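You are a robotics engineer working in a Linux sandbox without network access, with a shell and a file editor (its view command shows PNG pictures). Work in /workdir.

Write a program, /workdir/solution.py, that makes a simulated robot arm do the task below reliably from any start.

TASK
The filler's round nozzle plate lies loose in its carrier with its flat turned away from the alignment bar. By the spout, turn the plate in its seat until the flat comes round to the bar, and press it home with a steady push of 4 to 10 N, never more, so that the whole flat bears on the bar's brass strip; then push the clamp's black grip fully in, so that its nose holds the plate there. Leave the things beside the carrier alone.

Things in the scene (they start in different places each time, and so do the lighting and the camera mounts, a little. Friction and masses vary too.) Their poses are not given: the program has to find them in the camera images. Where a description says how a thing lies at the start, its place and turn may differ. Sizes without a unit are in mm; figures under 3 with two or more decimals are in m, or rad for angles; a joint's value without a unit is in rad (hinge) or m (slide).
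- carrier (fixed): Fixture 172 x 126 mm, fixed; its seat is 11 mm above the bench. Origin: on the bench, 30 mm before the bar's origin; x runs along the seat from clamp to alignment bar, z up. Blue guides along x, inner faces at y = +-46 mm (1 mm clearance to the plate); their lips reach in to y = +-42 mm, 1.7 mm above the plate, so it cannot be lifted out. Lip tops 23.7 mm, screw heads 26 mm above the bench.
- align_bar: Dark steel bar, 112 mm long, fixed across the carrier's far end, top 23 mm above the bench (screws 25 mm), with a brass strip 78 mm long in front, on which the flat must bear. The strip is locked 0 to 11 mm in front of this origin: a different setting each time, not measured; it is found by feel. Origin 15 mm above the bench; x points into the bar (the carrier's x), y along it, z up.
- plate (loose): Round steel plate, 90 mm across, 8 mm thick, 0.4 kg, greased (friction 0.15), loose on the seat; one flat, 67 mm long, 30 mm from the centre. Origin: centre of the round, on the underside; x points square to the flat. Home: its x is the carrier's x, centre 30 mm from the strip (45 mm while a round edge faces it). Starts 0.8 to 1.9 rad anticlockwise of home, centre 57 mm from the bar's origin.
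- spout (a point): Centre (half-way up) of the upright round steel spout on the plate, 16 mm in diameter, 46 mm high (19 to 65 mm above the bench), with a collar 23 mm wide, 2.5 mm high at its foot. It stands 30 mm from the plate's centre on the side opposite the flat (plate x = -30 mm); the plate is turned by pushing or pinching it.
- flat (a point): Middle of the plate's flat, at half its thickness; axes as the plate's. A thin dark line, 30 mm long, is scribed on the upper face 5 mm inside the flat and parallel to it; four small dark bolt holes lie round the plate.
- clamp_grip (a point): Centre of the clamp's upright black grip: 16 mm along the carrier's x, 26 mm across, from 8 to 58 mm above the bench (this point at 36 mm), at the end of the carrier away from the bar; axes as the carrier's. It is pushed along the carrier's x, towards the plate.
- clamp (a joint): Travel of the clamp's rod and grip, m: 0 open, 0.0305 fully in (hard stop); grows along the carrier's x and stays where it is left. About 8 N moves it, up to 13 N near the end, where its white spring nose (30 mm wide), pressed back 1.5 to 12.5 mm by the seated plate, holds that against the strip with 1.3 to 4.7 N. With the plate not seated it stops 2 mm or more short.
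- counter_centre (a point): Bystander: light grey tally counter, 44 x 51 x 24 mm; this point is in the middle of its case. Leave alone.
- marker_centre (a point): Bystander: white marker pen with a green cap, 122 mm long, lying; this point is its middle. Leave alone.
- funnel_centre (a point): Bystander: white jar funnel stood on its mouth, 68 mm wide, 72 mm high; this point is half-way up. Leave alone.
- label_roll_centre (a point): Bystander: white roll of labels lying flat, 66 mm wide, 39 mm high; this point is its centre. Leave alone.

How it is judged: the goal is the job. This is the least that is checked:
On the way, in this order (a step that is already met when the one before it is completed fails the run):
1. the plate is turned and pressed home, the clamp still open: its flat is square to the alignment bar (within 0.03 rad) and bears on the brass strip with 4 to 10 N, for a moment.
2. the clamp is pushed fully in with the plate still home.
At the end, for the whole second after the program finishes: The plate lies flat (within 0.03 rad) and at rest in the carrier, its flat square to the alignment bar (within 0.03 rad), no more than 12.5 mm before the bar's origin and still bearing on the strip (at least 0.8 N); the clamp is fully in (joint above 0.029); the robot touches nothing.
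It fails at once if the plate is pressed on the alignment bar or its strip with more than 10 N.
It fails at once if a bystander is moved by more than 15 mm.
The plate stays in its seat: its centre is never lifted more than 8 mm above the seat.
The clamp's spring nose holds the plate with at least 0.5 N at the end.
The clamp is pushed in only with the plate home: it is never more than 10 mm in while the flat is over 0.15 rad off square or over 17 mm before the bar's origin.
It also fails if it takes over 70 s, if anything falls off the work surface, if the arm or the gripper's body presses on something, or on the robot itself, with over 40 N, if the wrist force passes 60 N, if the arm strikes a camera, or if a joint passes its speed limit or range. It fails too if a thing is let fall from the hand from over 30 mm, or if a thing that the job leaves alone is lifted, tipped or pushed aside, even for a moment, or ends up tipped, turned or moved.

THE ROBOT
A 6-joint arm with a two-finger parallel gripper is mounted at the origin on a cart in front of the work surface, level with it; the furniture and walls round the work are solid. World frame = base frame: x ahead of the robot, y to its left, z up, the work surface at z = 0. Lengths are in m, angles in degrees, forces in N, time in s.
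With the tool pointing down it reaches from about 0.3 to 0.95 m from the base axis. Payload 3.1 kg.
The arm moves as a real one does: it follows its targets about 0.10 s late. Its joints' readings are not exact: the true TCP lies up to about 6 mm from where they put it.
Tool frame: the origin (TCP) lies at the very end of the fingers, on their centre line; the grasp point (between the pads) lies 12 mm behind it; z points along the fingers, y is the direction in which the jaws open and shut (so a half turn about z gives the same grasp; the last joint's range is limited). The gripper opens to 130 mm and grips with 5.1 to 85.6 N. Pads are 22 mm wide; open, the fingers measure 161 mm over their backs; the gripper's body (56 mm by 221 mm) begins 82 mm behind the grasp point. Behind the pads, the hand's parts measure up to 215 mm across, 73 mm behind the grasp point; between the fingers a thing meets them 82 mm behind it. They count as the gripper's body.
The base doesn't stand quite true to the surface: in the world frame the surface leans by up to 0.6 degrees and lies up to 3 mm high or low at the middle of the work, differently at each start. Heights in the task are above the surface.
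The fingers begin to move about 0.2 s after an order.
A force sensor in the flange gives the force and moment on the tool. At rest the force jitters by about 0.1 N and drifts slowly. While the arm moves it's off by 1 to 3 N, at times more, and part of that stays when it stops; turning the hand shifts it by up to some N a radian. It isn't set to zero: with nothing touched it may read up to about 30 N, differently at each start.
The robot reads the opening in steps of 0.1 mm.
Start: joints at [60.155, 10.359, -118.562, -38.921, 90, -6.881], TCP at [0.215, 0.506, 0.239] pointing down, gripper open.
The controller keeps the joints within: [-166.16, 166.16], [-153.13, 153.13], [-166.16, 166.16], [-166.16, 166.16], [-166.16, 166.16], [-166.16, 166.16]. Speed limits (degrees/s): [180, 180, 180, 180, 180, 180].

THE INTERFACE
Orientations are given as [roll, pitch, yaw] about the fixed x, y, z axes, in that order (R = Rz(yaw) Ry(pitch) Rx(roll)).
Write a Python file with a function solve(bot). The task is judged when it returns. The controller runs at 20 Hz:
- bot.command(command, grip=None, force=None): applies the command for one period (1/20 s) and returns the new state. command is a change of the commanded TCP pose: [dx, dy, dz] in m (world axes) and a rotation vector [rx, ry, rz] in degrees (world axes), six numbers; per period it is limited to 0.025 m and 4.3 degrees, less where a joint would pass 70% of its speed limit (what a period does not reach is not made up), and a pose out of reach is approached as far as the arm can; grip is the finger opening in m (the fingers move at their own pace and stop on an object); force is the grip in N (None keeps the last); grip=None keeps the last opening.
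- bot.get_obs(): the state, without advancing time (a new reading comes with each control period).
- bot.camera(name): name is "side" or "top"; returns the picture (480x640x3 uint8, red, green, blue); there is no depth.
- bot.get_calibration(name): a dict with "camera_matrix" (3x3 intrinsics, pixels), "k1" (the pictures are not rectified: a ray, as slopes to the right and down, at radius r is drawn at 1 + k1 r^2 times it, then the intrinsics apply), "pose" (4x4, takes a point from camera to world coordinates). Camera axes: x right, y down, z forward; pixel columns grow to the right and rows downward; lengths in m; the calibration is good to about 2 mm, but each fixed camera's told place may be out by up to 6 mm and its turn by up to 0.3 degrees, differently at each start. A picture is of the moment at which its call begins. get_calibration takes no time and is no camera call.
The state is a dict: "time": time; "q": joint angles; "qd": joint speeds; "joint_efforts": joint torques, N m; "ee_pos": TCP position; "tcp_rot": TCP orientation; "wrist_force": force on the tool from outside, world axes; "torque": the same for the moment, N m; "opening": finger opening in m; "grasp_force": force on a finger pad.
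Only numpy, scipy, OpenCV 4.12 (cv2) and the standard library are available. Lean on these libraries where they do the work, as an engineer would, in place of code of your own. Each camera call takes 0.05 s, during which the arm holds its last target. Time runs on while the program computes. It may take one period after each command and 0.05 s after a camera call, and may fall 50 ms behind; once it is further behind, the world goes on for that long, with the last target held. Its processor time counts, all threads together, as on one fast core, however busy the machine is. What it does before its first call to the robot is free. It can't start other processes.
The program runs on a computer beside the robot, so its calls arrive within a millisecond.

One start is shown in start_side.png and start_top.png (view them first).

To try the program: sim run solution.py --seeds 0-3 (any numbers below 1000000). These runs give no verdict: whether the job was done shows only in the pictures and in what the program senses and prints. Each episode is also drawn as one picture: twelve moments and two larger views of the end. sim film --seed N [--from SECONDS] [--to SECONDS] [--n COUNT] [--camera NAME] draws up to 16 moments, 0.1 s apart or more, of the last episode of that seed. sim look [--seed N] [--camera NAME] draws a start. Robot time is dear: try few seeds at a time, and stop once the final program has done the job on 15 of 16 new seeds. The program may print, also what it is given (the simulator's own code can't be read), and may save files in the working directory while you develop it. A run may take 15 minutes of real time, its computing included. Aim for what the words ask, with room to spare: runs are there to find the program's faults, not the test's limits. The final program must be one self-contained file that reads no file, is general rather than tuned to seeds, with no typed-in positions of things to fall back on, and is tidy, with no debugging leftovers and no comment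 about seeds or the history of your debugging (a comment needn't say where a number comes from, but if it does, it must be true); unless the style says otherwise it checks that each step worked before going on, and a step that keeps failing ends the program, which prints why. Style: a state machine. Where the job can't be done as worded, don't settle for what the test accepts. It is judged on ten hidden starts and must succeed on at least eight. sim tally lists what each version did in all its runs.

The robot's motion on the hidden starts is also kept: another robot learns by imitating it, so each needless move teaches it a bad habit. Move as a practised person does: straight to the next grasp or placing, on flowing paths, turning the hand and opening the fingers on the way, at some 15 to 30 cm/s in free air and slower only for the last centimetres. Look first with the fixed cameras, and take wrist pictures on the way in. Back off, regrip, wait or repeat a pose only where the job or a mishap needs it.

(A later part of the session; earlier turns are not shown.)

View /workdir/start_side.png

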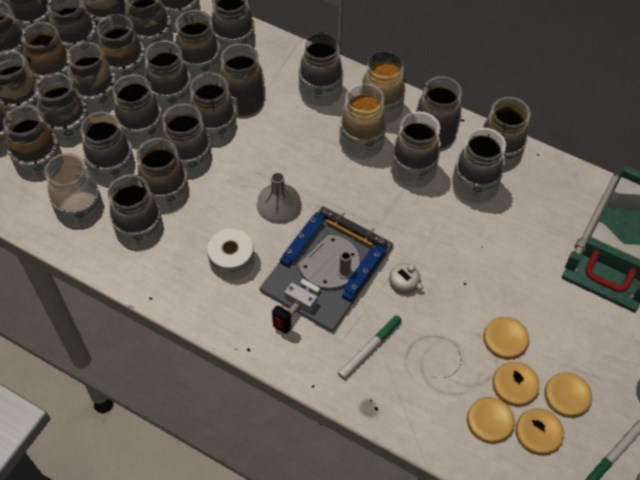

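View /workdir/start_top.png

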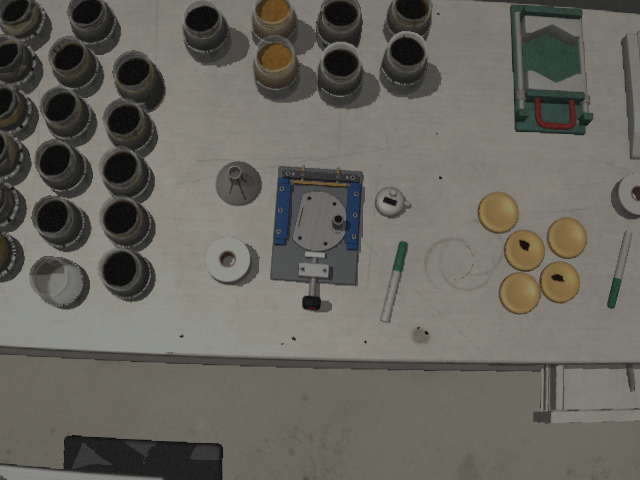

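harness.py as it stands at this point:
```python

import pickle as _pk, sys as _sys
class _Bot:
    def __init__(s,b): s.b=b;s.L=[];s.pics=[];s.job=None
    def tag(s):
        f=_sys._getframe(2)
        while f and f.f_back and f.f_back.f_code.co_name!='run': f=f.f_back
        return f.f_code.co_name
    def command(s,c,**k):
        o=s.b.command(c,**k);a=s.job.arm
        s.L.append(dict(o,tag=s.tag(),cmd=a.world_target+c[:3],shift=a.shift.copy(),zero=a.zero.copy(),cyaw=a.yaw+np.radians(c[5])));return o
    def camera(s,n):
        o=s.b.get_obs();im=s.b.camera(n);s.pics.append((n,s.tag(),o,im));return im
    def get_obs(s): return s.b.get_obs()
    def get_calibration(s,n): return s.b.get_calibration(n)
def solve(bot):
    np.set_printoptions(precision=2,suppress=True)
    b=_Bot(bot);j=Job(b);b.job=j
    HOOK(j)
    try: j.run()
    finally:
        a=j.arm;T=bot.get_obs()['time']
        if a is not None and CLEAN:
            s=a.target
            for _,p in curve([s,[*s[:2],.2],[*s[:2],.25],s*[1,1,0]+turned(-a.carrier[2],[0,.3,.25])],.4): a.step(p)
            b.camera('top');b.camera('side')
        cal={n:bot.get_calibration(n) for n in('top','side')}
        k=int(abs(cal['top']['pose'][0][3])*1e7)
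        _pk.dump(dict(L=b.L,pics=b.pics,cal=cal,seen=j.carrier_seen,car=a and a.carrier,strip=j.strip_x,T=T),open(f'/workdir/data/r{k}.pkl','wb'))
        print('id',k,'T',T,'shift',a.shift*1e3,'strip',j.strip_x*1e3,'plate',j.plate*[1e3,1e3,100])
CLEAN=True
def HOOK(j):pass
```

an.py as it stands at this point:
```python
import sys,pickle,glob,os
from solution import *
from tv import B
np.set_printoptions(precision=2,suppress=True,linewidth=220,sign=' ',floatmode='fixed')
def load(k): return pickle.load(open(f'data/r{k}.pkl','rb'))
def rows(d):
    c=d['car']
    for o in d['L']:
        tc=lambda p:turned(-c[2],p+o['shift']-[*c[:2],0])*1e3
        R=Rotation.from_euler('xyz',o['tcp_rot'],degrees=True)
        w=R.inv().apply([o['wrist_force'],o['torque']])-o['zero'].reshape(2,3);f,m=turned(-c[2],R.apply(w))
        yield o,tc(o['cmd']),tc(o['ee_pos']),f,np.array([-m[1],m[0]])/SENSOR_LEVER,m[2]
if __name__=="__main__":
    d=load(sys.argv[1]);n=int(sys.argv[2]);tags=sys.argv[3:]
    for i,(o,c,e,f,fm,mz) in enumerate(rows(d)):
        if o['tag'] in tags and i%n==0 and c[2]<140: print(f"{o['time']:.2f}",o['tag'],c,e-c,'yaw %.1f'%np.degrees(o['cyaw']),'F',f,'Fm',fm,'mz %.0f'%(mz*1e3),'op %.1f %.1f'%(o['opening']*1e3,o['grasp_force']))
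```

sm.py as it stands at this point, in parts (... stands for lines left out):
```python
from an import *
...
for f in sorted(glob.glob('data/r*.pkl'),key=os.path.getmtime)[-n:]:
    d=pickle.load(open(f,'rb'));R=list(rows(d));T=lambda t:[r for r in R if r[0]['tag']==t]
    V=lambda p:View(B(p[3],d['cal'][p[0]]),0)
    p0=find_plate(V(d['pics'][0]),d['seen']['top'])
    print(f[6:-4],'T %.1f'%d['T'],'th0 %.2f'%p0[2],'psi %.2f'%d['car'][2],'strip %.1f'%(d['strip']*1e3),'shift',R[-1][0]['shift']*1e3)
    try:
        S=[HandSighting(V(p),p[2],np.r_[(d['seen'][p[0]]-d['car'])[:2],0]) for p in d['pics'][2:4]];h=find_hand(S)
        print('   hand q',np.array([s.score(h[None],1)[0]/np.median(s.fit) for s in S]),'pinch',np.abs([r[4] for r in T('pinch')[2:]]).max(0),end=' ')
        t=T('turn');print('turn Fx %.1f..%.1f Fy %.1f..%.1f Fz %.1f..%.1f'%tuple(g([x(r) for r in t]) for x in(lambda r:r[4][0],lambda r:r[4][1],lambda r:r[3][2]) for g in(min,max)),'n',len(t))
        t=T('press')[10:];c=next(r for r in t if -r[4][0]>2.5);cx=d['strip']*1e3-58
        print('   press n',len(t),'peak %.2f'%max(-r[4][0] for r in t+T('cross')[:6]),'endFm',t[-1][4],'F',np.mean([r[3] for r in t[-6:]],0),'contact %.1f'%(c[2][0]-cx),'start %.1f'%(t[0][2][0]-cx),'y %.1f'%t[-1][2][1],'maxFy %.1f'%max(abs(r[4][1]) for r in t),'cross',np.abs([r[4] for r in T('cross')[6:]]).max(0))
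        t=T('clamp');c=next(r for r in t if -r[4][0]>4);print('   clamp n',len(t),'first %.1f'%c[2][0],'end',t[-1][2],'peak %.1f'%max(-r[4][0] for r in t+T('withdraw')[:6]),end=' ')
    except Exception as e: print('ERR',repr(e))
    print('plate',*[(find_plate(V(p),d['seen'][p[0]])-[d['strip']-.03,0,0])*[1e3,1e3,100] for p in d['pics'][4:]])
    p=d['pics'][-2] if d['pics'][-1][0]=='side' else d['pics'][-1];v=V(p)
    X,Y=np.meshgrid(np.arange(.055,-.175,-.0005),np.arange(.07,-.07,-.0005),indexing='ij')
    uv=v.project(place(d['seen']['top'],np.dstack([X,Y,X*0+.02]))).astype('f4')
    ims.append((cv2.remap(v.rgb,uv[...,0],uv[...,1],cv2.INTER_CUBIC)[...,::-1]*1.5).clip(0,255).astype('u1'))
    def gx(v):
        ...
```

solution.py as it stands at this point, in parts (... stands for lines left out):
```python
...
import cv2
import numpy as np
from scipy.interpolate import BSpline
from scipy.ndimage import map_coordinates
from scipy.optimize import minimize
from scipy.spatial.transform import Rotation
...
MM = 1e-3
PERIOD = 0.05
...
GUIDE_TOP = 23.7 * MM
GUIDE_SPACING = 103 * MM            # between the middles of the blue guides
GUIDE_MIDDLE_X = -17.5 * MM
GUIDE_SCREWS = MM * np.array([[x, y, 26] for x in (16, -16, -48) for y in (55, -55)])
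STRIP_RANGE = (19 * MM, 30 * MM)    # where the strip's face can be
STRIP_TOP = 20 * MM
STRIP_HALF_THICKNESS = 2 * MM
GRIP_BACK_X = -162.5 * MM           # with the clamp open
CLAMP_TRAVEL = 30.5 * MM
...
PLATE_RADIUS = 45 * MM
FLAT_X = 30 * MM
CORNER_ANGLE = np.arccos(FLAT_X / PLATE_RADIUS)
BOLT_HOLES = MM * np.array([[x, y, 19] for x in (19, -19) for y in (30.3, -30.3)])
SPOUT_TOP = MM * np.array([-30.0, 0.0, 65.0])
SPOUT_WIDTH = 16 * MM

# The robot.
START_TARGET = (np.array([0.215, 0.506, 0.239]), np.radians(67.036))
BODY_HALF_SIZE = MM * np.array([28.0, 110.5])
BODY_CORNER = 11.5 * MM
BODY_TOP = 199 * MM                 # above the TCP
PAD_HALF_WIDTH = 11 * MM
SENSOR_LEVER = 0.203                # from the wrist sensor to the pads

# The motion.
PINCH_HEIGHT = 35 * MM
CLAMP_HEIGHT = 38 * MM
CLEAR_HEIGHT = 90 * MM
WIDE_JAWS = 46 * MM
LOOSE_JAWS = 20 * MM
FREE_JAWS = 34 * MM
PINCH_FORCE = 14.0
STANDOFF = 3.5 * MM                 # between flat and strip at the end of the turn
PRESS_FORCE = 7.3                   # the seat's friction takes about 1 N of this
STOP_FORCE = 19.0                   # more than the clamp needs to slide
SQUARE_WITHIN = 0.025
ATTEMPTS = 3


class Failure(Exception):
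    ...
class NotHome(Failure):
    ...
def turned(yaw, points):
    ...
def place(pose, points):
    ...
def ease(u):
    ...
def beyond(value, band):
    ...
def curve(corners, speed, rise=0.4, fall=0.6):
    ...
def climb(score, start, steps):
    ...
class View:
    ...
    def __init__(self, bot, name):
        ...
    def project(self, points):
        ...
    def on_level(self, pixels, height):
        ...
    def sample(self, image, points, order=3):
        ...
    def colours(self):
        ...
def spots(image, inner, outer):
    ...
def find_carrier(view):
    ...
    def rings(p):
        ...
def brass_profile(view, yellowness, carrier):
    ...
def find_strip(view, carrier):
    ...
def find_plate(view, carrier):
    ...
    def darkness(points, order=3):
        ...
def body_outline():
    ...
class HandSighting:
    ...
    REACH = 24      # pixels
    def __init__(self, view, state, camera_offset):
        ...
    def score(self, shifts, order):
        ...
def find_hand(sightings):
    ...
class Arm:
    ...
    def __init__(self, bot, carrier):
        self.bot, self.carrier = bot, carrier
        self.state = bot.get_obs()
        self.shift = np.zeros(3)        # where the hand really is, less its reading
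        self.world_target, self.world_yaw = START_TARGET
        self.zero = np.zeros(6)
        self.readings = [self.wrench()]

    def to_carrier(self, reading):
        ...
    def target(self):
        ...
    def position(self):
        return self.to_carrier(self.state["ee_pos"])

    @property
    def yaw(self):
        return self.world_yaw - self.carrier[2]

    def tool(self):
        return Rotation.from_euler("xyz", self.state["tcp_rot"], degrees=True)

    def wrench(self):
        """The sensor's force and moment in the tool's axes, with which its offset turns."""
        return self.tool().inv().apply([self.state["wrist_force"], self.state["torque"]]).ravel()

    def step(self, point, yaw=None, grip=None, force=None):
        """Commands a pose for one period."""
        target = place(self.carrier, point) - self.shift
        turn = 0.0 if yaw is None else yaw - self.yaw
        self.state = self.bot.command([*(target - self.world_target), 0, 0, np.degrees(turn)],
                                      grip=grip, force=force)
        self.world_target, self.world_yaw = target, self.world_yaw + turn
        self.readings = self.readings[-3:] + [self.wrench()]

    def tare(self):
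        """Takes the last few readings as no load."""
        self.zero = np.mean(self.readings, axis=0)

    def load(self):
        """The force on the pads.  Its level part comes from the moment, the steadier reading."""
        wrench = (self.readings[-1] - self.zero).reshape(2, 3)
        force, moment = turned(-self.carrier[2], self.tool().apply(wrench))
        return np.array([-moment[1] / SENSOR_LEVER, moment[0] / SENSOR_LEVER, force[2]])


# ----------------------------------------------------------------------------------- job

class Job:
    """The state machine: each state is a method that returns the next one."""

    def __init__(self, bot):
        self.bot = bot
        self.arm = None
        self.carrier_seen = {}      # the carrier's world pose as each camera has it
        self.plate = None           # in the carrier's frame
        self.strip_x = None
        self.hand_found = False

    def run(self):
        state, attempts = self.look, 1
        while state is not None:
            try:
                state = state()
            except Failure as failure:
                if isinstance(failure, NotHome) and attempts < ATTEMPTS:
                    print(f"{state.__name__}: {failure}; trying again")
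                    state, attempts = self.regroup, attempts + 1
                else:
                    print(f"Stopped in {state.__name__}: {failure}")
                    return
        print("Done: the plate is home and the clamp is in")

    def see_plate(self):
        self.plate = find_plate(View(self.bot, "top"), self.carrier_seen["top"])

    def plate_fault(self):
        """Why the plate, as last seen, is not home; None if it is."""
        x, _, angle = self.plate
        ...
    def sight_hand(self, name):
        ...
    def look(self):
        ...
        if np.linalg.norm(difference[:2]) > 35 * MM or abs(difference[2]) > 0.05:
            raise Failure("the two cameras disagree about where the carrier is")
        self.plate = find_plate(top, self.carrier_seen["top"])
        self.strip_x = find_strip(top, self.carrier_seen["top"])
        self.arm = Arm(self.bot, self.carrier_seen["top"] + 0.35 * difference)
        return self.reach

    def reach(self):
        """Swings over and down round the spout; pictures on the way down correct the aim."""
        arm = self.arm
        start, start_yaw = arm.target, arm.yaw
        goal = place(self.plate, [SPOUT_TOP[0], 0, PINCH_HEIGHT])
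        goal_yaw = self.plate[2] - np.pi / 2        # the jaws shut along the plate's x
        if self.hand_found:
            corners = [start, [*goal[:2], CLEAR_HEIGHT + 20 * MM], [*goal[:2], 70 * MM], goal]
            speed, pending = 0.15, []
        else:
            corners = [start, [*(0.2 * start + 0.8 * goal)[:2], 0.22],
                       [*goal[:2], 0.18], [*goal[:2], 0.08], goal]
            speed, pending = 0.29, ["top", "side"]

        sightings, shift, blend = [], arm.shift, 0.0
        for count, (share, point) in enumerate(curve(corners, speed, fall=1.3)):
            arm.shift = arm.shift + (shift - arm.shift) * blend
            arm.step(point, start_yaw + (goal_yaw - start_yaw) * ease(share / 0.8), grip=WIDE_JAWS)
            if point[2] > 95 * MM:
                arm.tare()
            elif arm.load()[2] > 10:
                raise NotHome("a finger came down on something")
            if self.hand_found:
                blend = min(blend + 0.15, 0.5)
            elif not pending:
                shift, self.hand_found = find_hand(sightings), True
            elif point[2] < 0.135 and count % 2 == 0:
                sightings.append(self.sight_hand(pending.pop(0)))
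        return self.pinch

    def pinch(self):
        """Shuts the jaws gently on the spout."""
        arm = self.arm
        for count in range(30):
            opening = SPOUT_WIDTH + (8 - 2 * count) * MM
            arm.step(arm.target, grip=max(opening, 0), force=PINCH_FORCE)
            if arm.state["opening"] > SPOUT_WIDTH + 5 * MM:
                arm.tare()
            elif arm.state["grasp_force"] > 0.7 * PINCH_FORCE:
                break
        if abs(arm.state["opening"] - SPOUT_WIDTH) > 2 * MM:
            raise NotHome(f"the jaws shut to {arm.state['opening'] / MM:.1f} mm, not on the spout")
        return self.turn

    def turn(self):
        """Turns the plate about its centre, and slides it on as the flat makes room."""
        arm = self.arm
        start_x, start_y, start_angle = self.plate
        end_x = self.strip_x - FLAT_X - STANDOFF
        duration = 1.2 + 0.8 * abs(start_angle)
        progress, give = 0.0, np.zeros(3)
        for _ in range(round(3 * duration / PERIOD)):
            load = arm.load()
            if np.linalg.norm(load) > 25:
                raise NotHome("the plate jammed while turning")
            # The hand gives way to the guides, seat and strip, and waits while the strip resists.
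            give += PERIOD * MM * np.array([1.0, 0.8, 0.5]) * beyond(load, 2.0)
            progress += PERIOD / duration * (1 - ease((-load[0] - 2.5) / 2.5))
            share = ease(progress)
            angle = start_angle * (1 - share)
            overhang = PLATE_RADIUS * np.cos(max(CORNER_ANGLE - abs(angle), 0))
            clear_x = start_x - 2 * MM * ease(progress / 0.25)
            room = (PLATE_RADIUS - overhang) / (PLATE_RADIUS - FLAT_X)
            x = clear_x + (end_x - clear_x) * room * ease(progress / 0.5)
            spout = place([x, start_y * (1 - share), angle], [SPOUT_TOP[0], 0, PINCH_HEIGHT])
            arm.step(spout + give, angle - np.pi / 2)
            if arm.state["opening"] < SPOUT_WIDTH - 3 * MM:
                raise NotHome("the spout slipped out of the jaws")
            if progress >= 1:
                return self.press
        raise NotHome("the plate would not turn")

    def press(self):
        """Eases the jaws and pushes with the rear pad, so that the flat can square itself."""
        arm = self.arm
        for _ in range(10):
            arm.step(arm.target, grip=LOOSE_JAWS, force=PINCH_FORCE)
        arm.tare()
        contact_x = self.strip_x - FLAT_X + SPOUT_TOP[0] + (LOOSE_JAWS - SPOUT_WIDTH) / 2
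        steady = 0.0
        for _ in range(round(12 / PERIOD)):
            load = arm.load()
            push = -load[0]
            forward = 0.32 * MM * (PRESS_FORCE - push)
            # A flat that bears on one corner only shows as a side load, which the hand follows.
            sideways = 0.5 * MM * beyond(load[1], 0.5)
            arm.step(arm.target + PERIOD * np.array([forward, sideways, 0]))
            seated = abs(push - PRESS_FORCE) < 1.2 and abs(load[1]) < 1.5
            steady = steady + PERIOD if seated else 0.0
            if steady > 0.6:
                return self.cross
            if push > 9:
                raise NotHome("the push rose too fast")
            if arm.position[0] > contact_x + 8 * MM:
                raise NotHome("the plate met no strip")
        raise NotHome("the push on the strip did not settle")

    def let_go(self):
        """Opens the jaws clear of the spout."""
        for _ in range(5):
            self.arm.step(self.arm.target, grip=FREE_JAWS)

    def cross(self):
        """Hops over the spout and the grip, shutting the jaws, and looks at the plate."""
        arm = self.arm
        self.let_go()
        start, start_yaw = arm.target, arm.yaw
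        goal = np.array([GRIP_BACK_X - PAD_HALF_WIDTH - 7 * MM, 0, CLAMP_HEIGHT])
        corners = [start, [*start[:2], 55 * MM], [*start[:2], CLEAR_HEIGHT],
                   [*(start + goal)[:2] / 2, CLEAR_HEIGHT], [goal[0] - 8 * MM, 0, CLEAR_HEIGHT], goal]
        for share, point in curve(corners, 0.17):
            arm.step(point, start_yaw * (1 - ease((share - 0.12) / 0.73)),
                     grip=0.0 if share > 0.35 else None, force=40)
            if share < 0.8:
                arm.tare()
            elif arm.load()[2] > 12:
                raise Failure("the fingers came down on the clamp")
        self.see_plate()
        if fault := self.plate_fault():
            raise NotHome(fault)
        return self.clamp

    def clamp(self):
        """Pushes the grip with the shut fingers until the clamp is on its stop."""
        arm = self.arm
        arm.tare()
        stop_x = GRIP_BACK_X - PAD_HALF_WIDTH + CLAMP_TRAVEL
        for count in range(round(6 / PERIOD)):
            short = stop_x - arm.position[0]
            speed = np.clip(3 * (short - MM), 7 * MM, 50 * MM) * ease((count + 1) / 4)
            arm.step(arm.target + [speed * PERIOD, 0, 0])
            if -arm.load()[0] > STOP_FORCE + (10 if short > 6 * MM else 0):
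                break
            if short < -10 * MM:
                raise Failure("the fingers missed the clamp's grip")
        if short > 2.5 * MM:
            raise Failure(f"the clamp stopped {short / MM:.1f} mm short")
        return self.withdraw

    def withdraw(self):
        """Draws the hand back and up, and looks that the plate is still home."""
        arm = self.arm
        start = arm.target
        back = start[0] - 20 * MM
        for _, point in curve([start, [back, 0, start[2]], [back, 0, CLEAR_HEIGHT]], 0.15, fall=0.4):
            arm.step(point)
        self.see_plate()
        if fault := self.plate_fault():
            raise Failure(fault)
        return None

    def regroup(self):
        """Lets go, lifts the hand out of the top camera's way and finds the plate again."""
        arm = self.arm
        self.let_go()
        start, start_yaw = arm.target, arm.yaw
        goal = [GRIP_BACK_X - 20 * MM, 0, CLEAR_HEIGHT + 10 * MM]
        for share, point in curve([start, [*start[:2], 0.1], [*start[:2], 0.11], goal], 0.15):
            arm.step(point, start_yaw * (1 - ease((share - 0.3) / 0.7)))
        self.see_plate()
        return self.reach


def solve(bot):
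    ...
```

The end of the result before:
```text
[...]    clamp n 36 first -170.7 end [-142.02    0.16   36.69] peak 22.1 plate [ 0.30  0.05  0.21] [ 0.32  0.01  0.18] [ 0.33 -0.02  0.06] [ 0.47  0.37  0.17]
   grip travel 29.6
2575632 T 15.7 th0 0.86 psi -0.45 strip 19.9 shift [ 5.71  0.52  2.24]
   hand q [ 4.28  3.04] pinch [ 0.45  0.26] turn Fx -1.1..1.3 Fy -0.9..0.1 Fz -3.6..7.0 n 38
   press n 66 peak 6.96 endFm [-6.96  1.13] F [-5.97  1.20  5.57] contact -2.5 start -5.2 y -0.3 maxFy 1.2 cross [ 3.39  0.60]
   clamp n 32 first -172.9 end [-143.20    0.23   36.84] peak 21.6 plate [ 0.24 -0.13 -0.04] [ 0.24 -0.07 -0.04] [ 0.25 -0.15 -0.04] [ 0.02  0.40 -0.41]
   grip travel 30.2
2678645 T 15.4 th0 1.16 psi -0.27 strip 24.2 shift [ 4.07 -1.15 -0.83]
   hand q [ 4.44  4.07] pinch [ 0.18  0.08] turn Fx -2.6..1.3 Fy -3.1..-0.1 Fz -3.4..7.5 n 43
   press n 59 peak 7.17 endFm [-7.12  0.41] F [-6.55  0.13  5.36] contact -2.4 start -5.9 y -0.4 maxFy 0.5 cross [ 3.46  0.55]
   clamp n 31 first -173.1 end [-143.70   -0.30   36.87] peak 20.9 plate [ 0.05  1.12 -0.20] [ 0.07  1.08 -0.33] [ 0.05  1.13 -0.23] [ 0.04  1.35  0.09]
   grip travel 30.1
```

```bash
cd /workdir; python3 an.py 2505658 1 cross | head -13;python3 an.py 2575632 1 cross | head -11; python3 an.py 2505658 3 press;  python3 an.py 2616956 3 press
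```

View /workdir/a.png

```text
13.55 cross [-36.30   1.55  36.63] [-1.76 -1.50 -0.57] yaw -90.0 F [-6.28  1.06  5.70] Fm [-6.85  0.83] mz -19 op 20.0 3.2
13.60 cross [-36.30   1.55  36.63] [-1.76 -1.49 -0.58] yaw -90.0 F [-6.28  0.90  5.93] Fm [-6.83  0.89] mz -5 op 20.0 3.2
13.65 cross [-36.30   1.55  36.63] [-1.76 -1.51 -0.57] yaw -90.0 F [-6.05  0.93  5.74] Fm [-6.86  0.77] mz -13 op 20.0 3.2
13.70 cross [-36.30   1.55  36.63] [-1.76 -1.50 -0.57] yaw -90.0 F [-6.07  1.17  5.47] Fm [-6.85  0.84] mz -1 op 20.0 3.2
13.75 cross [-36.30   1.55  36.63] [-1.13 -1.30 -0.55] yaw -90.0 F [ 0.84 -0.19  0.28] Fm [ 0.19 -0.08] mz -16 op 26.4 0.0
13.80 cross [-36.30   1.55  36.73] [-0.81 -1.00 -0.61] yaw -90.0 F [ 0.39  0.09  0.21] Fm [ 0.18 -0.01] mz 4 op 31.4 0.0
13.85 cross [-36.30   1.55  37.51] [-0.57 -0.49 -1.38] yaw -90.0 F [ 2.84 -0.55 -2.70] Fm [ 3.51 -0.51] mz -0 op 33.1 0.0
13.90 cross [-36.30   1.55  39.48] [-0.41  0.19 -3.41] yaw -90.0 F [ 1.71 -0.17 -0.95] Fm [ 1.86 -0.22] mz -9 op 33.7 0.0
13.95 cross [-36.30   1.55  42.94] [-0.82  1.25 -6.90] yaw -90.0 F [-0.18 -0.19 -1.05] Fm [-0.09  0.10] mz 2 op 33.9 0.0
14.00 cross [-36.30   1.55  47.98] [ -0.89   2.48 -10.11] yaw -90.0 F [-0.07  0.32 -0.26] Fm [-0.02  0.22] mz -6 op 34.0 0.0
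14.05 cross [-36.30   1.55  54.51] [ -0.82   2.48 -12.61] yaw -90.0 F [ 0.35 -0.34 -1.48] Fm [-0.08 -0.15] mz -14 op 34.0 0.0
14.10 cross [-36.30   1.55  62.23] [ -0.74   2.05 -14.51] yaw -90.0 F [-1.49  0.64 -0.24] Fm [-0.12  0.02] mz 28 op 34.0 0.0
14.15 cross [-36.30   1.55  70.63] [ -0.52   1.76 -15.67] yaw -89.6 F [-0.40 -0.49  0.99] Fm [ 0.00 -0.07] mz 3 op 34.0 0.0
11.16 cross [-38.48   0.27  36.60] [-1.22 -0.51 -0.55] yaw -90.0 F [-6.19  1.22  5.69] Fm [-6.95  1.22] mz -20 op 20.0 3.2
11.21 cross [-38.48   0.27  36.60] [-1.22 -0.52 -0.56] yaw -90.0 F [-5.80  1.02  5.78] Fm [-6.92  1.11] mz -21 op 20.0 3.2
11.26 cross [-38.48   0.27  36.60] [-1.22 -0.52 -0.56] yaw -90.0 F [-5.95  1.27  5.72] Fm [-6.96  1.19] mz -8 op 20.0 3.2
11.31 cross [-38.48   0.27  36.60] [-1.22 -0.52 -0.56] yaw -90.0 F [-5.89  1.15  6.05] Fm [-6.93  1.12] mz -28 op 20.0 3.2
11.36 cross [-38.48   0.27  36.60] [-0.64 -0.24 -0.54] yaw -90.0 F [ 0.34 -0.36 -0.04] Fm [ 0.04 -0.01] mz -13 op 26.4 0.0
11.41 cross [-38.48   0.27  36.69] [-0.40 -0.02 -0.61] yaw -90.0 F [ 0.28  0.00  0.46] Fm [ 0.07 -0.01] mz 1 op 31.4 0.0
11.46 cross [-38.48   0.27  37.48] [-0.27  0.33 -1.38] yaw -90.0 F [ 2.76 -0.45 -2.85] Fm [ 3.39 -0.60] mz 8 op 33.1 0.0
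11.51 cross [-38.48   0.27  39.45] [-0.18  0.82 -3.38] yaw -90.0 F [ 1.72 -0.13 -1.03] Fm [ 1.73 -0.22] mz 1 op 33.7 0.0
11.56 cross [-38.48   0.27  42.91] [-0.53  1.96 -6.86] yaw -90.0 F [ 0.03  0.50 -1.46] Fm [-0.02  0.19] mz 5 op 33.9 0.0
11.61 cross [-38.48   0.27  47.95] [ -1.14   1.83 -10.09] yaw -90.0 F [-0.54  0.57 -1.43] Fm [-0.03  0.02] mz -5 op 34.0 0.0
11.66 cross [-38.48   0.27  54.48] [ -1.19   1.61 -12.62] yaw -90.0 F [ 0.19 -0.06 -0.51] Fm [ 0.01 -0.10] mz 1 op 34.0 0.0
7.30 press [-43.21  -0.00  36.63] [-1.65  0.71 -1.25] yaw -90.0 F [11.80  0.96 -3.85] Fm [ 3.01  0.42] mz -237 op 15.6 14.0
7.45 press [-43.21  -0.00  36.63] [-0.78 -0.11 -0.46] yaw -90.0 F [ 11.54   0.61   0.32] Fm [ 3.41  0.29] mz -233 op 18.4 0.0
7.60 press [-43.21  -0.00  36.63] [-0.23  0.29 -0.32] yaw -90.0 F [11.71  1.49 -0.84] Fm [ 3.27  0.43] mz -213 op 19.9 0.0
7.75 press [-43.09  -0.00  36.63] [-0.32  0.35 -0.31] yaw -90.0 F [ 0.14  0.21  0.04] Fm [-0.02 -0.01] mz 6 op 20.0 0.0
7.90 press [-42.74   0.00  36.63] [-0.44  0.25 -0.19] yaw -90.0 F [-0.10  0.24  0.09] Fm [ 0.04 -0.01] mz -9 op 20.0 0.0
8.05 press [-42.39   0.00  36.63] [-0.54  0.14 -0.08] yaw -90.0 F [ 0.08 -0.06 -0.17] Fm [-0.05 -0.01] mz 1 op 20.0 0.0
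8.20 press [-42.04   0.00  36.63] [-0.61  0.23 -0.21] yaw -90.0 F [-0.37  0.02  0.13] Fm [-0.01  0.09] mz 26 op 20.0 0.0
8.35 press [-41.71   0.00  36.63] [-0.77  0.19 -0.37] yaw -90.0 F [-0.50  0.43  0.90] Fm [-0.83  0.32] mz 6 op 20.0 0.4
8.50 press [-41.40   0.00  36.63] [-0.87 -0.03 -0.44] yaw -90.0 F [-0.59  0.53  1.07] Fm [-0.73  0.41] mz -12 op 20.0 0.4
8.65 press [-41.09   0.00  36.63] [-0.87 -0.12 -0.44] yaw -90.0 F [-0.70  0.46  1.37] Fm [-0.91  0.07] mz 11 op 20.0 0.4
8.80 press [-40.78  -0.00  36.63] [-0.80 -0.02 -0.44] yaw -90.0 F [-0.54  0.06  1.32] Fm [-0.87 -0.10] mz 16 op 20.0 0.4
8.95 press [-40.47  -0.00  36.63] [-0.76  0.11 -0.47] yaw -90.0 F [-1.21 -0.08  1.67] Fm [-0.99 -0.15] mz -14 op 20.0 0.4
9.10 press [-40.16  -0.00  36.63] [-0.74  0.18 -0.48] yaw -90.0 F [-1.10 -0.43  1.62] Fm [-0.87 -0.11] mz 6 op 20.0 0.5
9.25 press [-39.85  -0.00  36.63] [-0.73  0.25 -0.49] yaw -90.0 F [-0.77  0.15  1.74] Fm [-0.90  0.08] mz 8 op 20.0 0.4
9.40 press [-39.55  -0.00  36.63] [-0.73  0.27 -0.50] yaw -90.0 F [-0.60  0.03  1.59] Fm [-0.81  0.09] mz -1 op 20.0 0.5
9.55 press [-39.23  -0.00  36.63] [-0.72  0.28 -0.49] yaw -90.0 F [-1.14  0.09  1.64] Fm [-0.86  0.10] mz 2 op 20.0 0.5
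9.70 press [-38.92  -0.00  36.63] [-0.72  0.28 -0.50] yaw -90.0 F [-0.68  0.07  1.57] Fm [-0.87  0.08] mz 6 op 20.0 0.5
9.85 press [-38.62  -0.00  36.63] [-0.74  0.28 -0.51] yaw -90.0 F [-0.72  0.05  2.01] Fm [-0.85  0.12] mz 5 op 20.0 0.4
10.00 press [-38.31  -0.00  36.63] [-0.74  0.27 -0.50] yaw -90.0 F [-0.86  0.12  1.62] Fm [-0.84  0.08] mz 3 op 20.0 0.4
10.15 press [-38.00  -0.00  36.63] [-0.74  0.27 -0.51] yaw -90.0 F [-0.58  0.25  1.38] Fm [-0.78  0.05] mz -17 op 20.0 0.4
10.30 press [-37.69  -0.00  36.63] [-0.73  0.27 -0.51] yaw -90.0 F [-0.50 -0.07  0.87] Fm [-0.81  0.06] mz 5 op 20.0 0.4
10.45 press [-37.38  -0.00  36.63] [-0.81  0.21 -0.52] yaw -90.0 F [-1.33  0.34  1.83] Fm [-1.66  0.01] mz 2 op 20.0 0.8
10.60 press [-37.14   0.00  36.63] [-0.98  0.15 -0.54] yaw -90.0 F [-3.42  0.89  3.52] Fm [-3.69  0.86] mz 1 op 20.0 1.8
10.75 press [-37.00   0.05  36.63] [-1.09  0.07 -0.58] yaw -90.0 F [-5.06  1.39  5.41] Fm [-5.62  1.50] mz -2 op 20.0 2.7
10.90 press [-36.94   0.13  36.63] [-1.14 -0.04 -0.57] yaw -90.0 F [-5.80  1.40  5.49] Fm [-6.09  1.60] mz -0 op 20.0 2.9
11.05 press [-36.88   0.21  36.63] [-1.20 -0.17 -0.58] yaw -90.0 F [-5.37  1.65  5.96] Fm [-6.20  1.65] mz -8 op 20.0 3.0
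11.20 press [-36.83   0.30  36.63] [-1.25 -0.25 -0.58] yaw -90.0 F [-5.66  2.07  5.72] Fm [-6.32  1.75] mz -20 op 20.0 3.0
11.35 press [-36.78   0.40  36.63] [-1.28 -0.36 -0.57] yaw -90.0 F [-5.69  1.85  6.12] Fm [-6.43  1.73] mz -1 op 20.0 3.1
11.50 press [-36.74   0.49  36.63] [-1.32 -0.45 -0.57] yaw -90.0 F [-5.89  1.51  5.70] Fm [-6.50  1.82] mz -8 op 20.0 3.1
11.65 press [-36.70   0.59  36.63] [-1.36 -0.55 -0.57] yaw -90.0 F [-5.25  1.99  6.07] Fm [-6.53  1.74] mz -10 op 20.0 3.1
11.80 press [-36.67   0.68  36.63] [-1.40 -0.64 -0.58] yaw -90.0 F [-5.99  1.54  6.06] Fm [-6.56  1.74] mz -3 op 20.0 3.1
11.95 press [-36.63   0.78  36.63] [-1.43 -0.74 -0.58] yaw -90.0 F [-6.07  1.76  5.67] Fm [-6.62  1.80] mz -9 op 20.0 3.1
12.10 press [-36.60   0.88  36.63] [-1.46 -0.84 -0.57] yaw -90.0 F [-5.90  1.88  6.13] Fm [-6.55  1.89] mz 1 op 20.0 3.1
12.25 press [-36.56   0.97  36.63] [-1.51 -0.95 -0.57] yaw -90.0 F [-5.78  2.00  5.89] Fm [-6.56  1.76] mz -18 op 20.0 3.1
12.40 press [-36.53   1.07  36.63] [-1.54 -1.04 -0.57] yaw -90.0 F [-5.75  1.77  6.17] Fm [-6.57  1.82] mz 0 op 20.0 3.1
12.55 press [-36.49   1.17  36.63] [-1.57 -1.13 -0.57] yaw -90.0 F [-5.76  1.61  5.63] Fm [-6.53  1.78] mz -4 op 20.0 3.1
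12.70 press [-36.46   1.26  36.63] [-1.60 -1.24 -0.57] yaw -90.0 F [-5.89  1.95  5.94] Fm [-6.56  1.75] mz -9 op 20.0 3.1
12.85 press [-36.42   1.35  36.63] [-1.64 -1.32 -0.57] yaw -90.0 F [-5.96  1.51  5.97] Fm [-6.67  1.45] mz -14 op 20.0 3.2
13.00 press [-36.39   1.41  36.63] [-1.67 -1.38 -0.57] yaw -90.0 F [-5.83  1.30  5.82] Fm [-6.65  1.29] mz 2 op 20.0 3.2
13.15 press [-36.36   1.47  36.63] [-1.70 -1.42 -0.58] yaw -90.0 F [-6.40  1.17  5.97] Fm [-6.70  1.10] mz -6 op 20.0 3.2
13.30 press [-36.33   1.51  36.63] [-1.72 -1.46 -0.57] yaw -90.0 F [-6.06  1.02  5.90] Fm [-6.80  0.94] mz -7 op 20.0 3.2
13.45 press [-36.31   1.54  36.63] [-1.75 -1.49 -0.56] yaw -90.0 F [-6.09  0.99  5.81] Fm [-6.77  0.88] mz -9 op 20.0 3.2
7.38 press [-39.98  -0.00  36.72] [-1.75  0.80 -1.19] yaw -90.0 F [ 1.43  2.21 -3.85] Fm [-0.26  0.24] mz 11 op 15.6 14.0
7.53 press [-39.98  -0.00  36.72] [-0.95 -0.25 -0.38] yaw -90.0 F [ 2.25  2.06  0.33] Fm [ 0.18 -0.00] mz 11 op 18.4 0.0
7.67 press [-39.98  -0.00  36.72] [ 0.12  0.77 -0.26] yaw -90.0 F [ 2.02  2.65 -0.05] Fm [ 0.08  0.16] mz 25 op 19.9 0.0
7.83 press [-39.86   0.00  36.72] [-0.00  0.77 -0.27] yaw -90.0 F [-0.20  0.20  0.20] Fm [ 0.02  0.00] mz -12 op 20.0 0.0
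7.97 press [-39.51  -0.00  36.72] [-0.26  0.70 -0.24] yaw -90.0 F [-0.57  0.78 -0.17] Fm [-0.57  0.33] mz 2 op 20.0 0.3
8.12 press [-39.19  -0.00  36.72] [-0.49  0.58 -0.23] yaw -90.0 F [-0.35  0.10 -0.24] Fm [-0.49  0.24] mz -7 op 20.0 0.3
8.28 press [-38.87   0.00  36.72] [-0.59  0.30 -0.27] yaw -90.0 F [-1.14  0.47  0.32] Fm [-0.69  0.33] mz -14 op 20.0 0.3
8.43 press [-38.56   0.00  36.72] [-0.75  0.06 -0.33] yaw -90.0 F [-0.53  0.15  0.92] Fm [-0.72  0.42] mz -20 op 20.0 0.3
8.57 press [-38.24   0.00  36.72] [-0.95 -0.16 -0.40] yaw -90.0 F [-0.63  0.27  0.48] Fm [-0.69  0.40] mz -3 op 20.0 0.3
8.72 press [-37.93   0.00  36.72] [-0.97 -0.22 -0.43] yaw -90.0 F [-0.88  0.22  0.63] Fm [-0.86 -0.01] mz 1 op 20.0 0.4
8.88 press [-37.62   0.00  36.72] [-0.86 -0.08 -0.42] yaw -90.0 F [-1.25 -0.16  0.79] Fm [-0.95 -0.04] mz -15 op 20.0 0.4
9.03 press [-37.32   0.00  36.72] [-0.80  0.01 -0.43] yaw -90.0 F [-1.12  0.31  0.83] Fm [-0.94 -0.07] mz -14 op 20.0 0.5
9.18 press [-37.01   0.00  36.72] [-0.78  0.07 -0.45] yaw -90.0 F [-1.32  0.36  1.11] Fm [-1.01 -0.03] mz -14 op 20.0 0.5
9.32 press [-36.71   0.00  36.72] [-0.77  0.15 -0.48] yaw -90.0 F [-1.55  0.21  1.09] Fm [-0.97 -0.05] mz -6 op 20.0 0.5
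9.47 press [-36.41   0.00  36.72] [-0.73  0.21 -0.48] yaw -90.0 F [-1.39 -0.08  0.99] Fm [-1.02 -0.10] mz -7 op 20.0 0.5
9.62 press [-36.11   0.00  36.72] [-0.70  0.27 -0.49] yaw -90.0 F [-1.17  0.53  1.10] Fm [-1.07 -0.07] mz -15 op 20.0 0.5
9.78 press [-35.80   0.00  36.72] [-0.68  0.34 -0.50] yaw -90.0 F [-1.40  0.14  1.43] Fm [-1.08 -0.05] mz -16 op 20.0 0.5
9.93 press [-35.50   0.00  36.72] [-0.67  0.37 -0.50] yaw -90.0 F [-1.18  0.24  1.18] Fm [-1.01 -0.03] mz -2 op 20.0 0.5
10.07 press [-35.20   0.00  36.72] [-0.66  0.38 -0.49] yaw -90.0 F [-1.12  0.65  1.22] Fm [-1.02  0.03] mz -13 op 20.0 0.5
10.22 press [-34.91   0.00  36.72] [-0.77  0.35 -0.51] yaw -90.0 F [-1.99  1.04  2.61] Fm [-2.01  0.56] mz -9 op 20.0 0.9
10.38 press [-34.69   0.02  36.72] [-0.96  0.27 -0.54] yaw -90.0 F [-3.80  1.27  3.74] Fm [-3.79  1.41] mz -21 op 20.0 1.7
10.53 press [-34.54   0.10  36.72] [-1.08  0.13 -0.56] yaw -90.0 F [-5.56  2.42  4.89] Fm [-5.25  2.11] mz -35 op 20.0 2.5
10.68 press [-34.45   0.23  36.72] [-1.18 -0.08 -0.58] yaw -90.0 F [-5.50  2.51  5.28] Fm [-5.47  2.34] mz -23 op 20.0 2.5
10.82 press [-34.37   0.37  36.72] [-1.25 -0.22 -0.57] yaw -90.0 F [-5.68  2.25  5.46] Fm [-5.59  2.27] mz -29 op 20.0 2.6
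10.97 press [-34.29   0.50  36.72] [-1.32 -0.36 -0.56] yaw -90.0 F [-5.51  2.28  5.25] Fm [-5.70  2.37] mz -7 op 20.0 2.6
11.12 press [-34.21   0.63  36.72] [-1.40 -0.47 -0.57] yaw -90.0 F [-5.82  2.35  5.37] Fm [-5.93  1.99] mz -22 op 20.0 2.8
11.28 press [-34.15   0.73  36.72] [-1.47 -0.58 -0.57] yaw -90.0 F [-6.19  1.86  5.42] Fm [-6.11  1.72] mz -15 op 20.0 2.9
11.43 press [-34.09   0.82  36.72] [-1.52 -0.66 -0.58] yaw -90.0 F [-6.46  1.65  5.13] Fm [-6.33  1.52] mz -12 op 20.0 3.0
11.57 press [-34.05   0.89  36.72] [-1.55 -0.73 -0.56] yaw -90.0 F [-6.74  1.53  5.25] Fm [-6.49  1.26] mz -6 op 20.0 3.0
11.72 press [-34.01   0.95  36.72] [-1.59 -0.78 -0.57] yaw -90.0 F [-6.52  1.33  5.73] Fm [-6.54  1.23] mz -3 op 20.0 3.1
11.88 press [-33.98   0.99  36.72] [-1.62 -0.83 -0.57] yaw -90.0 F [-6.77  1.14  5.45] Fm [-6.73  1.09] mz 1 op 20.0 3.2
12.03 press [-33.95   1.03  36.72] [-1.65 -0.86 -0.57] yaw -90.0 F [-7.07  1.07  5.36] Fm [-6.81  0.89] mz -11 op 20.0 3.2
```

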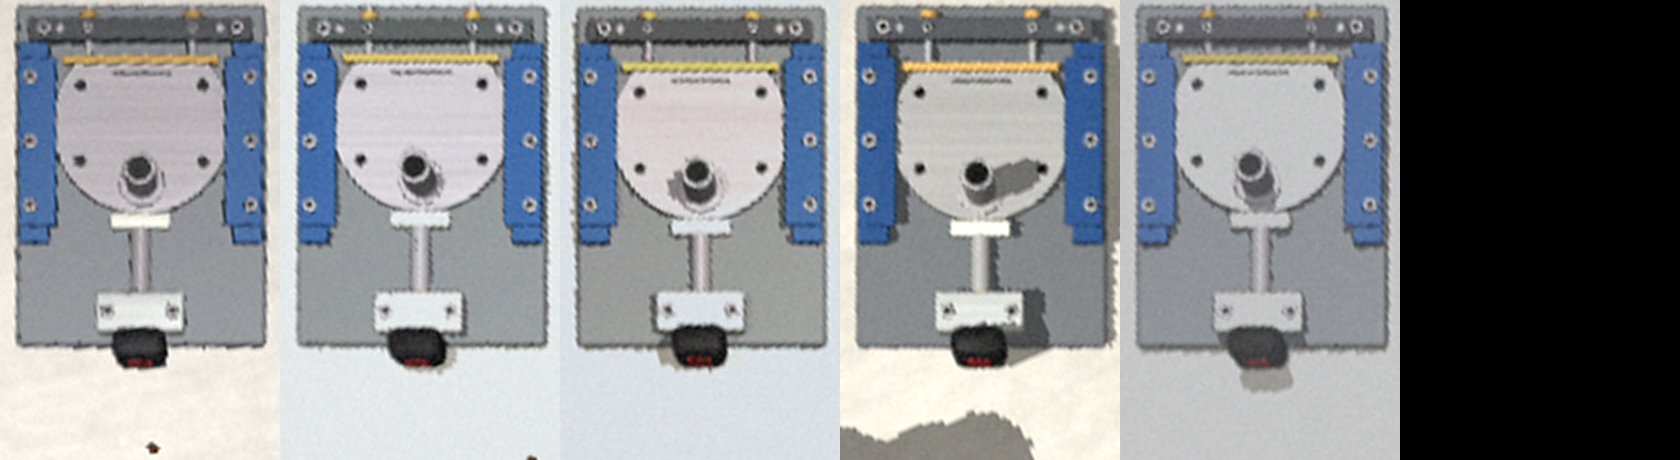

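```bash
cd /workdir; cat > bias.py <<'E'
from an import *
for f in sorted(glob.glob('data/r*.pkl'),key=os.path.getmtime):
    d=pickle.load(open(f,'rb'));T=lambda t:[o for o in d['L'] if o['tag']==t]
    z=lambda L:np.array([complex(*o['torque'][:2]) for o in L])/.203
    e=lambda L:np.exp(1j*np.radians([o['tcp_rot'][2] for o in L]))
    r=T('reach');p=T('pinch')[1:5];q=T('press')[7:10]
    c,m=np.linalg.lstsq(np.c_[np.ones(len(r)),e(r)],z(r),rcond=None)[0]
    dz=z(q).mean()-z(p).mean();de=e(q).mean()-e(p).mean()
    print(f[6:-4],'world %.2f'%abs(dz),'tool %.2f'%abs(z(q).mean()-z(p).mean()*e(q).mean()/e(p).mean()),'fit %.2f'%abs(dz-m*de),np.round([c,m,dz/de],2),'res %.2f'%np.std(z(r)-c-m*e(r)), 'span %.0f'%np.degrees(np.angle(e(r)[0]/e(r)[-1])))
E
python3 bias.py
```

```text
2848162 world 0.41 tool 0.08 fit 0.09 [-0.10+0.21j -0.04+0.27j -0.04+0.35j] res 0.26 span 82
2616956 world 0.05 tool 0.16 fit 0.13 [-0.00-0.10j -0.07-0.17j -0.01-0.05j] res 0.26 span 109
2837622 world 0.49 tool 1.29 fit 0.04 [ 0.27+1.36j  0.41+0.24j  0.44+0.27j] res 0.26 span 126
2505658 world 0.95 tool 3.39 fit 0.16 [-4.22-0.87j  0.23-0.94j  0.21-1.13j] res 0.32 span 127
2575632 world 0.92 tool 0.13 fit 0.04 [ 0.14+0.01j  1.11-0.17j  1.10-0.12j] res 0.27 span 133
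2678645 world 0.53 tool 1.84 fit 0.17 [ 1.36+1.17j -0.22-0.58j -0.23-0.43j] res 0.26 span 106
```

```bash
cd /workdir; python3 - <<'E'
s=open('solution.py').read()
def R(a,b):
    global s
    assert s.count(a)==1,a
    s=s.replace(a,b)
def B(a,b,new):
    global s
    i=s.index(a);j=s.index(b,i);s=s[:i]+new+s[j:]
R("STANDOFF = 3.5 * MM ","STANDOFF = 5.5 * MM ")
R("SENSOR_LEVER = 0.203 ","MAX_TURN = np.radians(4.2)          # per period\nSENSOR_LEVER = 0.203 ")
R("        self.zero = np.zeros(6)\n        self.readings = [self.wrench()]\n",
"""        self.headings, self.readings = [], []
        self.turning_offset = 0j        # the part of the sensor's offset that turns with the hand
        self.zero = np.zeros(3)
""")
B("    def tool(self):","\n\n# ---------------------------------------------------------------------------------- job".replace("-"*82,"-"*83),'''    def step(self, point, yaw=None, grip=None, force=None):
        """Commands a pose for one period and takes the sensor's reading."""
        target = place(self.carrier, point) - self.shift
        turn = 0.0 if yaw is None else np.clip(yaw - self.yaw, -MAX_TURN, MAX_TURN)
        self.state = self.bot.command([*(target - self.world_target), 0, 0, np.degrees(turn)],
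                                      grip=grip, force=force)
        self.world_target, self.world_yaw = target, self.world_yaw + turn
        # The level force on the pads is taken from its moment, which is the steadier reading.
        moment = turned(-self.carrier[2], self.state["torque"]) / SENSOR_LEVER
        self.readings.append([-moment[1], moment[0], self.state["wrist_force"][2]])
        self.headings.append(np.exp(1j * np.radians(self.state["tcp_rot"][2])))

    def learn_offset(self):
        """Fits the turning part of the offset to the readings so far, all taken in free air."""
        level = np.array(self.readings) @ [1, 1j, 0]
        terms = np.c_[self.headings, np.ones(len(level))]
        self.turning_offset = np.linalg.lstsq(terms, level, rcond=None)[0][0]

    def recent(self, count):
        offset = self.turning_offset * np.mean(self.headings[-count:])
        return np.mean(self.readings[-count:], axis=0) - [offset.real, offset.imag, 0]

    def tare(self):
        """Takes the last few readings as no load."""
        self.zero = self.recent(4)

    def load(self):
        """The force on the pads, in the carrier's axes."""
        return self.recent(1) - self.zero
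''')
R("        self.hand_found = False\n","""        self.felt_offset = 0.0      # how much further on the strip was felt than expected
        self.attempt = 1
""")
B("        state, attempts = self.look, 1","    def see_plate",'''        state = self.look
        while state is not None:
            try:
                state = state()
            except Failure as failure:
                if isinstance(failure, NotHome) and self.attempt < ATTEMPTS:
                    print(f"{state.__name__}: {failure}; trying again")
                    state = self.regroup
                else:
                    print(f"Stopped in {state.__name__}: {failure}")
                    return
        print("Done: the plate is home and the clamp is in")

''')
B("    def reach(self):","    def turn(self):",'''    def reach(self):
        """Swings over and down round the spout; pictures on the way down correct the aim."""
        arm = self.arm
        start, start_yaw = arm.target, arm.yaw
        # Any error of aim is better made towards the clamp's soft nose than towards the strip.
        goal = place(self.plate, [SPOUT_TOP[0], 0, PINCH_HEIGHT]) - [MM, 0, 0]
        goal_yaw = self.plate[2] - np.pi / 2        # the jaws shut along the plate's x
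        corners = [start, 0.2 * start + 0.8 * np.array([*goal[:2], 0.215]),
                   [*goal[:2], 0.18], [*goal[:2], 0.08], goal]
        speed = np.clip(0.4 * np.linalg.norm(goal - start), 0.15, 0.29)

        cameras, sightings, shift = ["top", "side"], [], None
        for count, (share, point) in enumerate(curve(corners, speed, fall=1.3)):
            if shift is not None:
                arm.shift = arm.shift + 0.3 * (shift - arm.shift)
            arm.step(point, start_yaw + (goal_yaw - start_yaw) * ease(share / 0.8), grip=WIDE_JAWS)
            if point[2] > 95 * MM:
                arm.tare()
            elif arm.load()[2] > 12:
                raise NotHome("a finger came down on something")
            if cameras and point[2] < 0.135 and count % 2 == 0:
                sightings.append(self.sight_hand(cameras.pop(0)))
            elif not cameras and shift is None:
                shift = find_hand(sightings)
        if self.attempt == 1:
            arm.learn_offset()
        return self.pinch

    def pinch(self):
        """Shuts the jaws gently on the spout."""
        arm = self.arm
        for count in range(30):
            opening = SPOUT_WIDTH + (8 - 2 * count) * MM
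            arm.step(arm.target, grip=max(opening, 0), force=PINCH_FORCE)
            if count == 2:      # the arm has come to rest and the fingers have yet to move
                arm.tare()
            if arm.state["grasp_force"] > 0.7 * PINCH_FORCE:
                break
        if abs(arm.state["opening"] - SPOUT_WIDTH) > 2 * MM:
            raise NotHome(f"the jaws shut to {arm.state['opening'] / MM:.1f} mm, not on the spout")
        return self.turn

''')
R("start_x - 2 * MM * ease(progress / 0.25)","start_x - MM - 2 * MM * ease(progress / 0.25)")
B("        contact_x = self.strip_x","            if push > 9:",'''        play = (LOOSE_JAWS - SPOUT_WIDTH) / 2
        free_x = arm.target[0] + play + MM      # up to here the flat cannot be on the strip
        contact_x = self.strip_x - FLAT_X + SPOUT_TOP[0] + play
        steady = 0.0
        for _ in range(round(10 / PERIOD)):
            load = arm.load()
            push = -load[0]
            forward = 0.33 * MM * (PRESS_FORCE - push)
            if push < 1.5:
                forward += 3 * max(free_x - arm.target[0], 0)
            # A flat that bears on one corner only shows as a side load, which the hand follows.
            sideways = 0.7 * MM * beyond(load[1], 1.0)
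            arm.step(arm.target + PERIOD * np.array([forward, sideways, 0]))
            seated = abs(push - PRESS_FORCE) < 1.2 and abs(load[1]) < 2.5
            steady = steady + PERIOD if seated else 0.0
            if steady > 0.6:
                self.felt_offset = arm.position[0] - contact_x
                return self.cross
''')
R("""        for _ in range(5):
            self.arm.step(self.arm.target, grip=FREE_JAWS)""","""        opening = max(self.arm.state["opening"], FREE_JAWS)
        for _ in range(5):
            self.arm.step(self.arm.target, grip=opening)""")
B("        for share, point in curve(corners, 0.17):","        self.see_plate()",'''        for share, point in curve(corners, 0.18):
            arm.step(point, start_yaw * (1 - share), grip=0.0 if share > 0.35 else None, force=40)
            if share > 0.5 and arm.load()[2] > 12:
                raise Failure("the fingers came down on the clamp")
''')
B("        stop_x = GRIP_BACK_X","    def withdraw",'''        stop_x = GRIP_BACK_X - PAD_HALF_WIDTH + CLAMP_TRAVEL + self.felt_offset
        for count in range(round(6 / PERIOD)):
            short = stop_x - arm.position[0]
            if -arm.load()[0] > STOP_FORCE:
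                if short > 2 * MM:
                    raise Failure(f"the clamp stopped {short / MM:.1f} mm short")
                return self.withdraw
            if short < -10 * MM:
                break
            speed = np.clip(3 * short, 7 * MM, 50 * MM) * ease((count + 1) / 4)
            arm.step(arm.target + [speed * PERIOD, 0, 0])
        raise Failure("the fingers did not feel the clamp's stop")

''')
B("        self.let_go()\n        start, start_yaw = arm.target, arm.yaw\n        goal = [GRIP","        self.see_plate()",'''        self.attempt += 1
        self.let_go()
        start, start_yaw = arm.target, arm.yaw
        corners = [start, [*start[:2], 0.1], [*start[:2], 0.15], [GRIP_BACK_X - 40 * MM, 0, 0.16]]
        for share, point in curve(corners, 0.18):
            arm.step(point, start_yaw * (1 - share))
''')
open('solution.py','w').write(s)
h=open('harness.py').read().replace("zero=a.zero.copy()","zero=a.zero.copy(),m=a.turning_offset")
open('harness.py','w').write(h)
a=open('an.py').read()
i=a.index("        R=Rotation");j=a.index("if __name__")
a=a[:i]+"""        if o['tag']=='pinch' or o is d['L'][0] or (o['tag']=='press' and (n:=n+1)<=10): f0=o['wrist_force']
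        f=turned(-c[2],o['wrist_force']-f0);m=turned(-c[2],o['torque']);k=o['m']*np.exp(1j*np.radians(o['tcp_rot'][2]))
        yield o,tc(o['cmd']),tc(o['ee_pos']),f,np.array([-m[1],m[0]])/SENSOR_LEVER-[k.real,k.imag]-o['zero'][:2],m[2]
"""+a[j:]
open('an.py','w').write(a.replace("    c=d['car']\n","    c=d['car'];n=0\n"))
m=open('sm.py').read().replace("T('pinch')[2:]","T('pinch')[3:]").replace("'first %.1f'%c[2][0],","'first %.1f'%c[2][0],'short %.1f'%(-143+pe-t[-1][2][0]),'yawerr %.1f'%(t[-1][0]['tcp_rot'][2]-np.degrees(d['car'][2])),'Fy %.1f'%t[-1][4][1],").replace("cx=d['strip']*1e3-58","cx=d['strip']*1e3-58;pe=t[-1][2][0]-cx")
open('sm.py','w').write(m)
E
rm data/r*; cat solution.py harness.py > dev.py; sim run dev.py --seeds 7-11 | grep -v drawn; python3 sm.py 5
```

```text
seed 7: ran (18.44 s, 0.24 s of it while the program computed)
  peaks (forces smoothed over 0.04 s; joint_speed as a share of its limit): {'wrist_N': 33.5, 'joint_speed': 0.46}
  printed:
    Done: the plate is home and the clamp is in
    id 2687495 T 15.3583 shift [-0.2  -1.05  4.13] strip 24.483385201725458 plate [-5.52  0.04  0.13]
seed 8: ran (19.28 s, 0.23 s of it while the program computed)
  peaks (forces smoothed over 0.04 s; joint_speed as a share of its limit): {'wrist_N': 30.6, 'joint_speed': 0.46}
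  printed:
    Done: the plate is home and the clamp is in
    id 2539160 T 16.2833 shift [ 0.24 -6.51  4.22] strip 28.03901400971203 plate [-1.79  0.71  0.13]
seed 9: ran (20.62 s, 0.23 s of it while the program computed)
  peaks (forces smoothed over 0.04 s; joint_speed as a share of its limit): {'wrist_N': 28.62, 'joint_speed': 0.48}
  printed:
    Done: the plate is home and the clamp is in
    id 2570944 T 17.625 shift [3.66 1.64 1.39] strip 19.84327832935448 plate [-9.94 -0.7  -0.08]
seed 10: ran (19.87 s, 0.17 s of it while the program computed)
  peaks (forces smoothed over 0.04 s; joint_speed as a share of its limit): {'wrist_N': 30.7, 'joint_speed': 0.45}
  printed:
    Done: the plate is home and the clamp is in
    id 2722600 T 16.8667 shift [0.07 1.05 2.87] strip 26.185421945036758 plate [-3.52  0.33 -0.07]
seed 11: ran (19.11 s, 0.06 s of it while the program computed)
  peaks (forces smoothed over 0.04 s; joint_speed as a share of its limit): {'wrist_N': 33.4, 'joint_speed': 0.48}
  printed:
    Done: the plate is home and the clamp is in
    id 2460247 T 16.1083 shift [-1.93 -1.06  3.63] strip 23.350588964486384 plate [-6.4   0.52  0.09]
5 run
2722600 T 16.9 th0 1.73 psi -0.41 strip 26.2 shift [ 0.07  1.05  2.87]
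   hand q [ 4.68  3.02] pinch [ 0.32  0.18] turn Fx -1.0..1.6 Fy -2.4..0.1 Fz -3.9..7.3 n 52
   press n 67 peak 7.22 endFm [-7.10  0.12] F [-6.97 -0.29  5.56] contact -1.3 start -7.5 y -0.1 maxFy 0.3 cross [ 0.82  0.34]
   clamp n 40 first -170.3 short -3.5 yawerr -0.2 Fy 2.8 end [-140.68   -0.26   36.84] peak 22.0 plate [ 0.28  0.32 -0.13] [ 0.30  0.33 -0.07] [ 0.29  0.31 -0.13] [ 0.25  0.60 -0.22]
   grip travel 30.1
2687495 T 15.4 th0 1.70 psi -0.36 strip 24.5 shift [-0.20 -1.05  4.13]
   hand q [ 4.51  3.05] pinch [ 0.74  0.84] turn Fx -1.9..0.8 Fy -3.4..0.1 Fz -3.6..5.8 n 52
   press n 42 peak 6.91 endFm [-6.83  2.09] F [-7.21  3.03  6.29] contact -4.3 start -7.3 y -0.3 maxFy 2.1 cross [ 0.90  0.29]
   clamp n 40 first -173.0 short -3.9 yawerr -0.3 Fy 3.1 end [-143.06   -0.63   36.99] peak 22.7 plate [-0.06  0.08  0.21] [-0.01  0.04  0.13] [-0.02  0.08  0.08] [ 0.08 -0.12 -0.24]
   grip travel 30.6
2539160 T 16.3 th0 1.21 psi -0.03 strip 28.0 shift [ 0.24 -6.51  4.22]
   hand q [ 4.01  3.64] pinch [ 0.32  0.36] turn Fx -1.0..1.1 Fy -1.2..-0.1 Fz -3.8..6.1 n 44
   press n 62 peak 6.95 endFm [-6.86  1.20] F [-6.44  1.25  5.16] contact -1.8 start -7.8 y 0.4 maxFy 1.5 cross [ 0.71  0.42]
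   clamp n 42 first -170.6 short -4.0 yawerr -0.1 Fy 6.4 end [-140.69    0.20   36.94] peak 21.5 plate [ 0.15  0.68  0.09] [ 0.17  0.71  0.13] [ 0.17  0.65 -0.01] [ 0.29  0.89 -0.00]
   grip travel 30.4
2570944 T 17.6 th0 1.81 psi -0.03 strip 19.8 shift [ 3.66  1.64  1.39]
   hand q [ 2.28  2.99] pinch [ 0.59  0.81] turn Fx -0.6..1.2 Fy -1.3..0.6 Fz 0.4..7.4 n 53
   press n 75 peak 6.69 endFm [-6.63  1.20] F [-6.28  0.79  4.78] contact -0.6 start -8.8 y 0.3 maxFy 1.4 cross [ 0.87  0.34]
   clamp n 43 first -168.3 short -4.0 yawerr -0.2 Fy 8.1 end [-139.47    0.30   36.95] peak 20.5 plate [ 0.18 -0.72 -0.05] [ 0.22 -0.70 -0.08] [ 0.21 -0.67 -0.09] [ 0.21 -0.96  0.04]
   grip travel 29.6
2460247 T 16.1 th0 0.94 psi -0.48 strip 23.4 shift [-1.93 -1.06  3.63]
   hand q [ 4.52  3.08] pinch [ 0.12  0.09] turn Fx -0.6..1.7 Fy -0.5..0.1 Fz -4.2..5.9 n 40
   press n 71 peak 7.16 endFm [-7.11  0.73] F [-6.96  1.08  6.71] contact -1.0 start -7.8 y 0.3 maxFy 0.7 cross [ 0.82  0.14]
   clamp n 40 first -170.0 short -3.6 yawerr -0.4 Fy 0.9 end [-140.28   -0.52   37.17] peak 22.1 plate [ 0.28  0.47 -0.07] [ 0.25  0.52  0.09] [ 0.28  0.51  0.18] [ 0.50  0.30  0.16]
   grip travel 30.1
```

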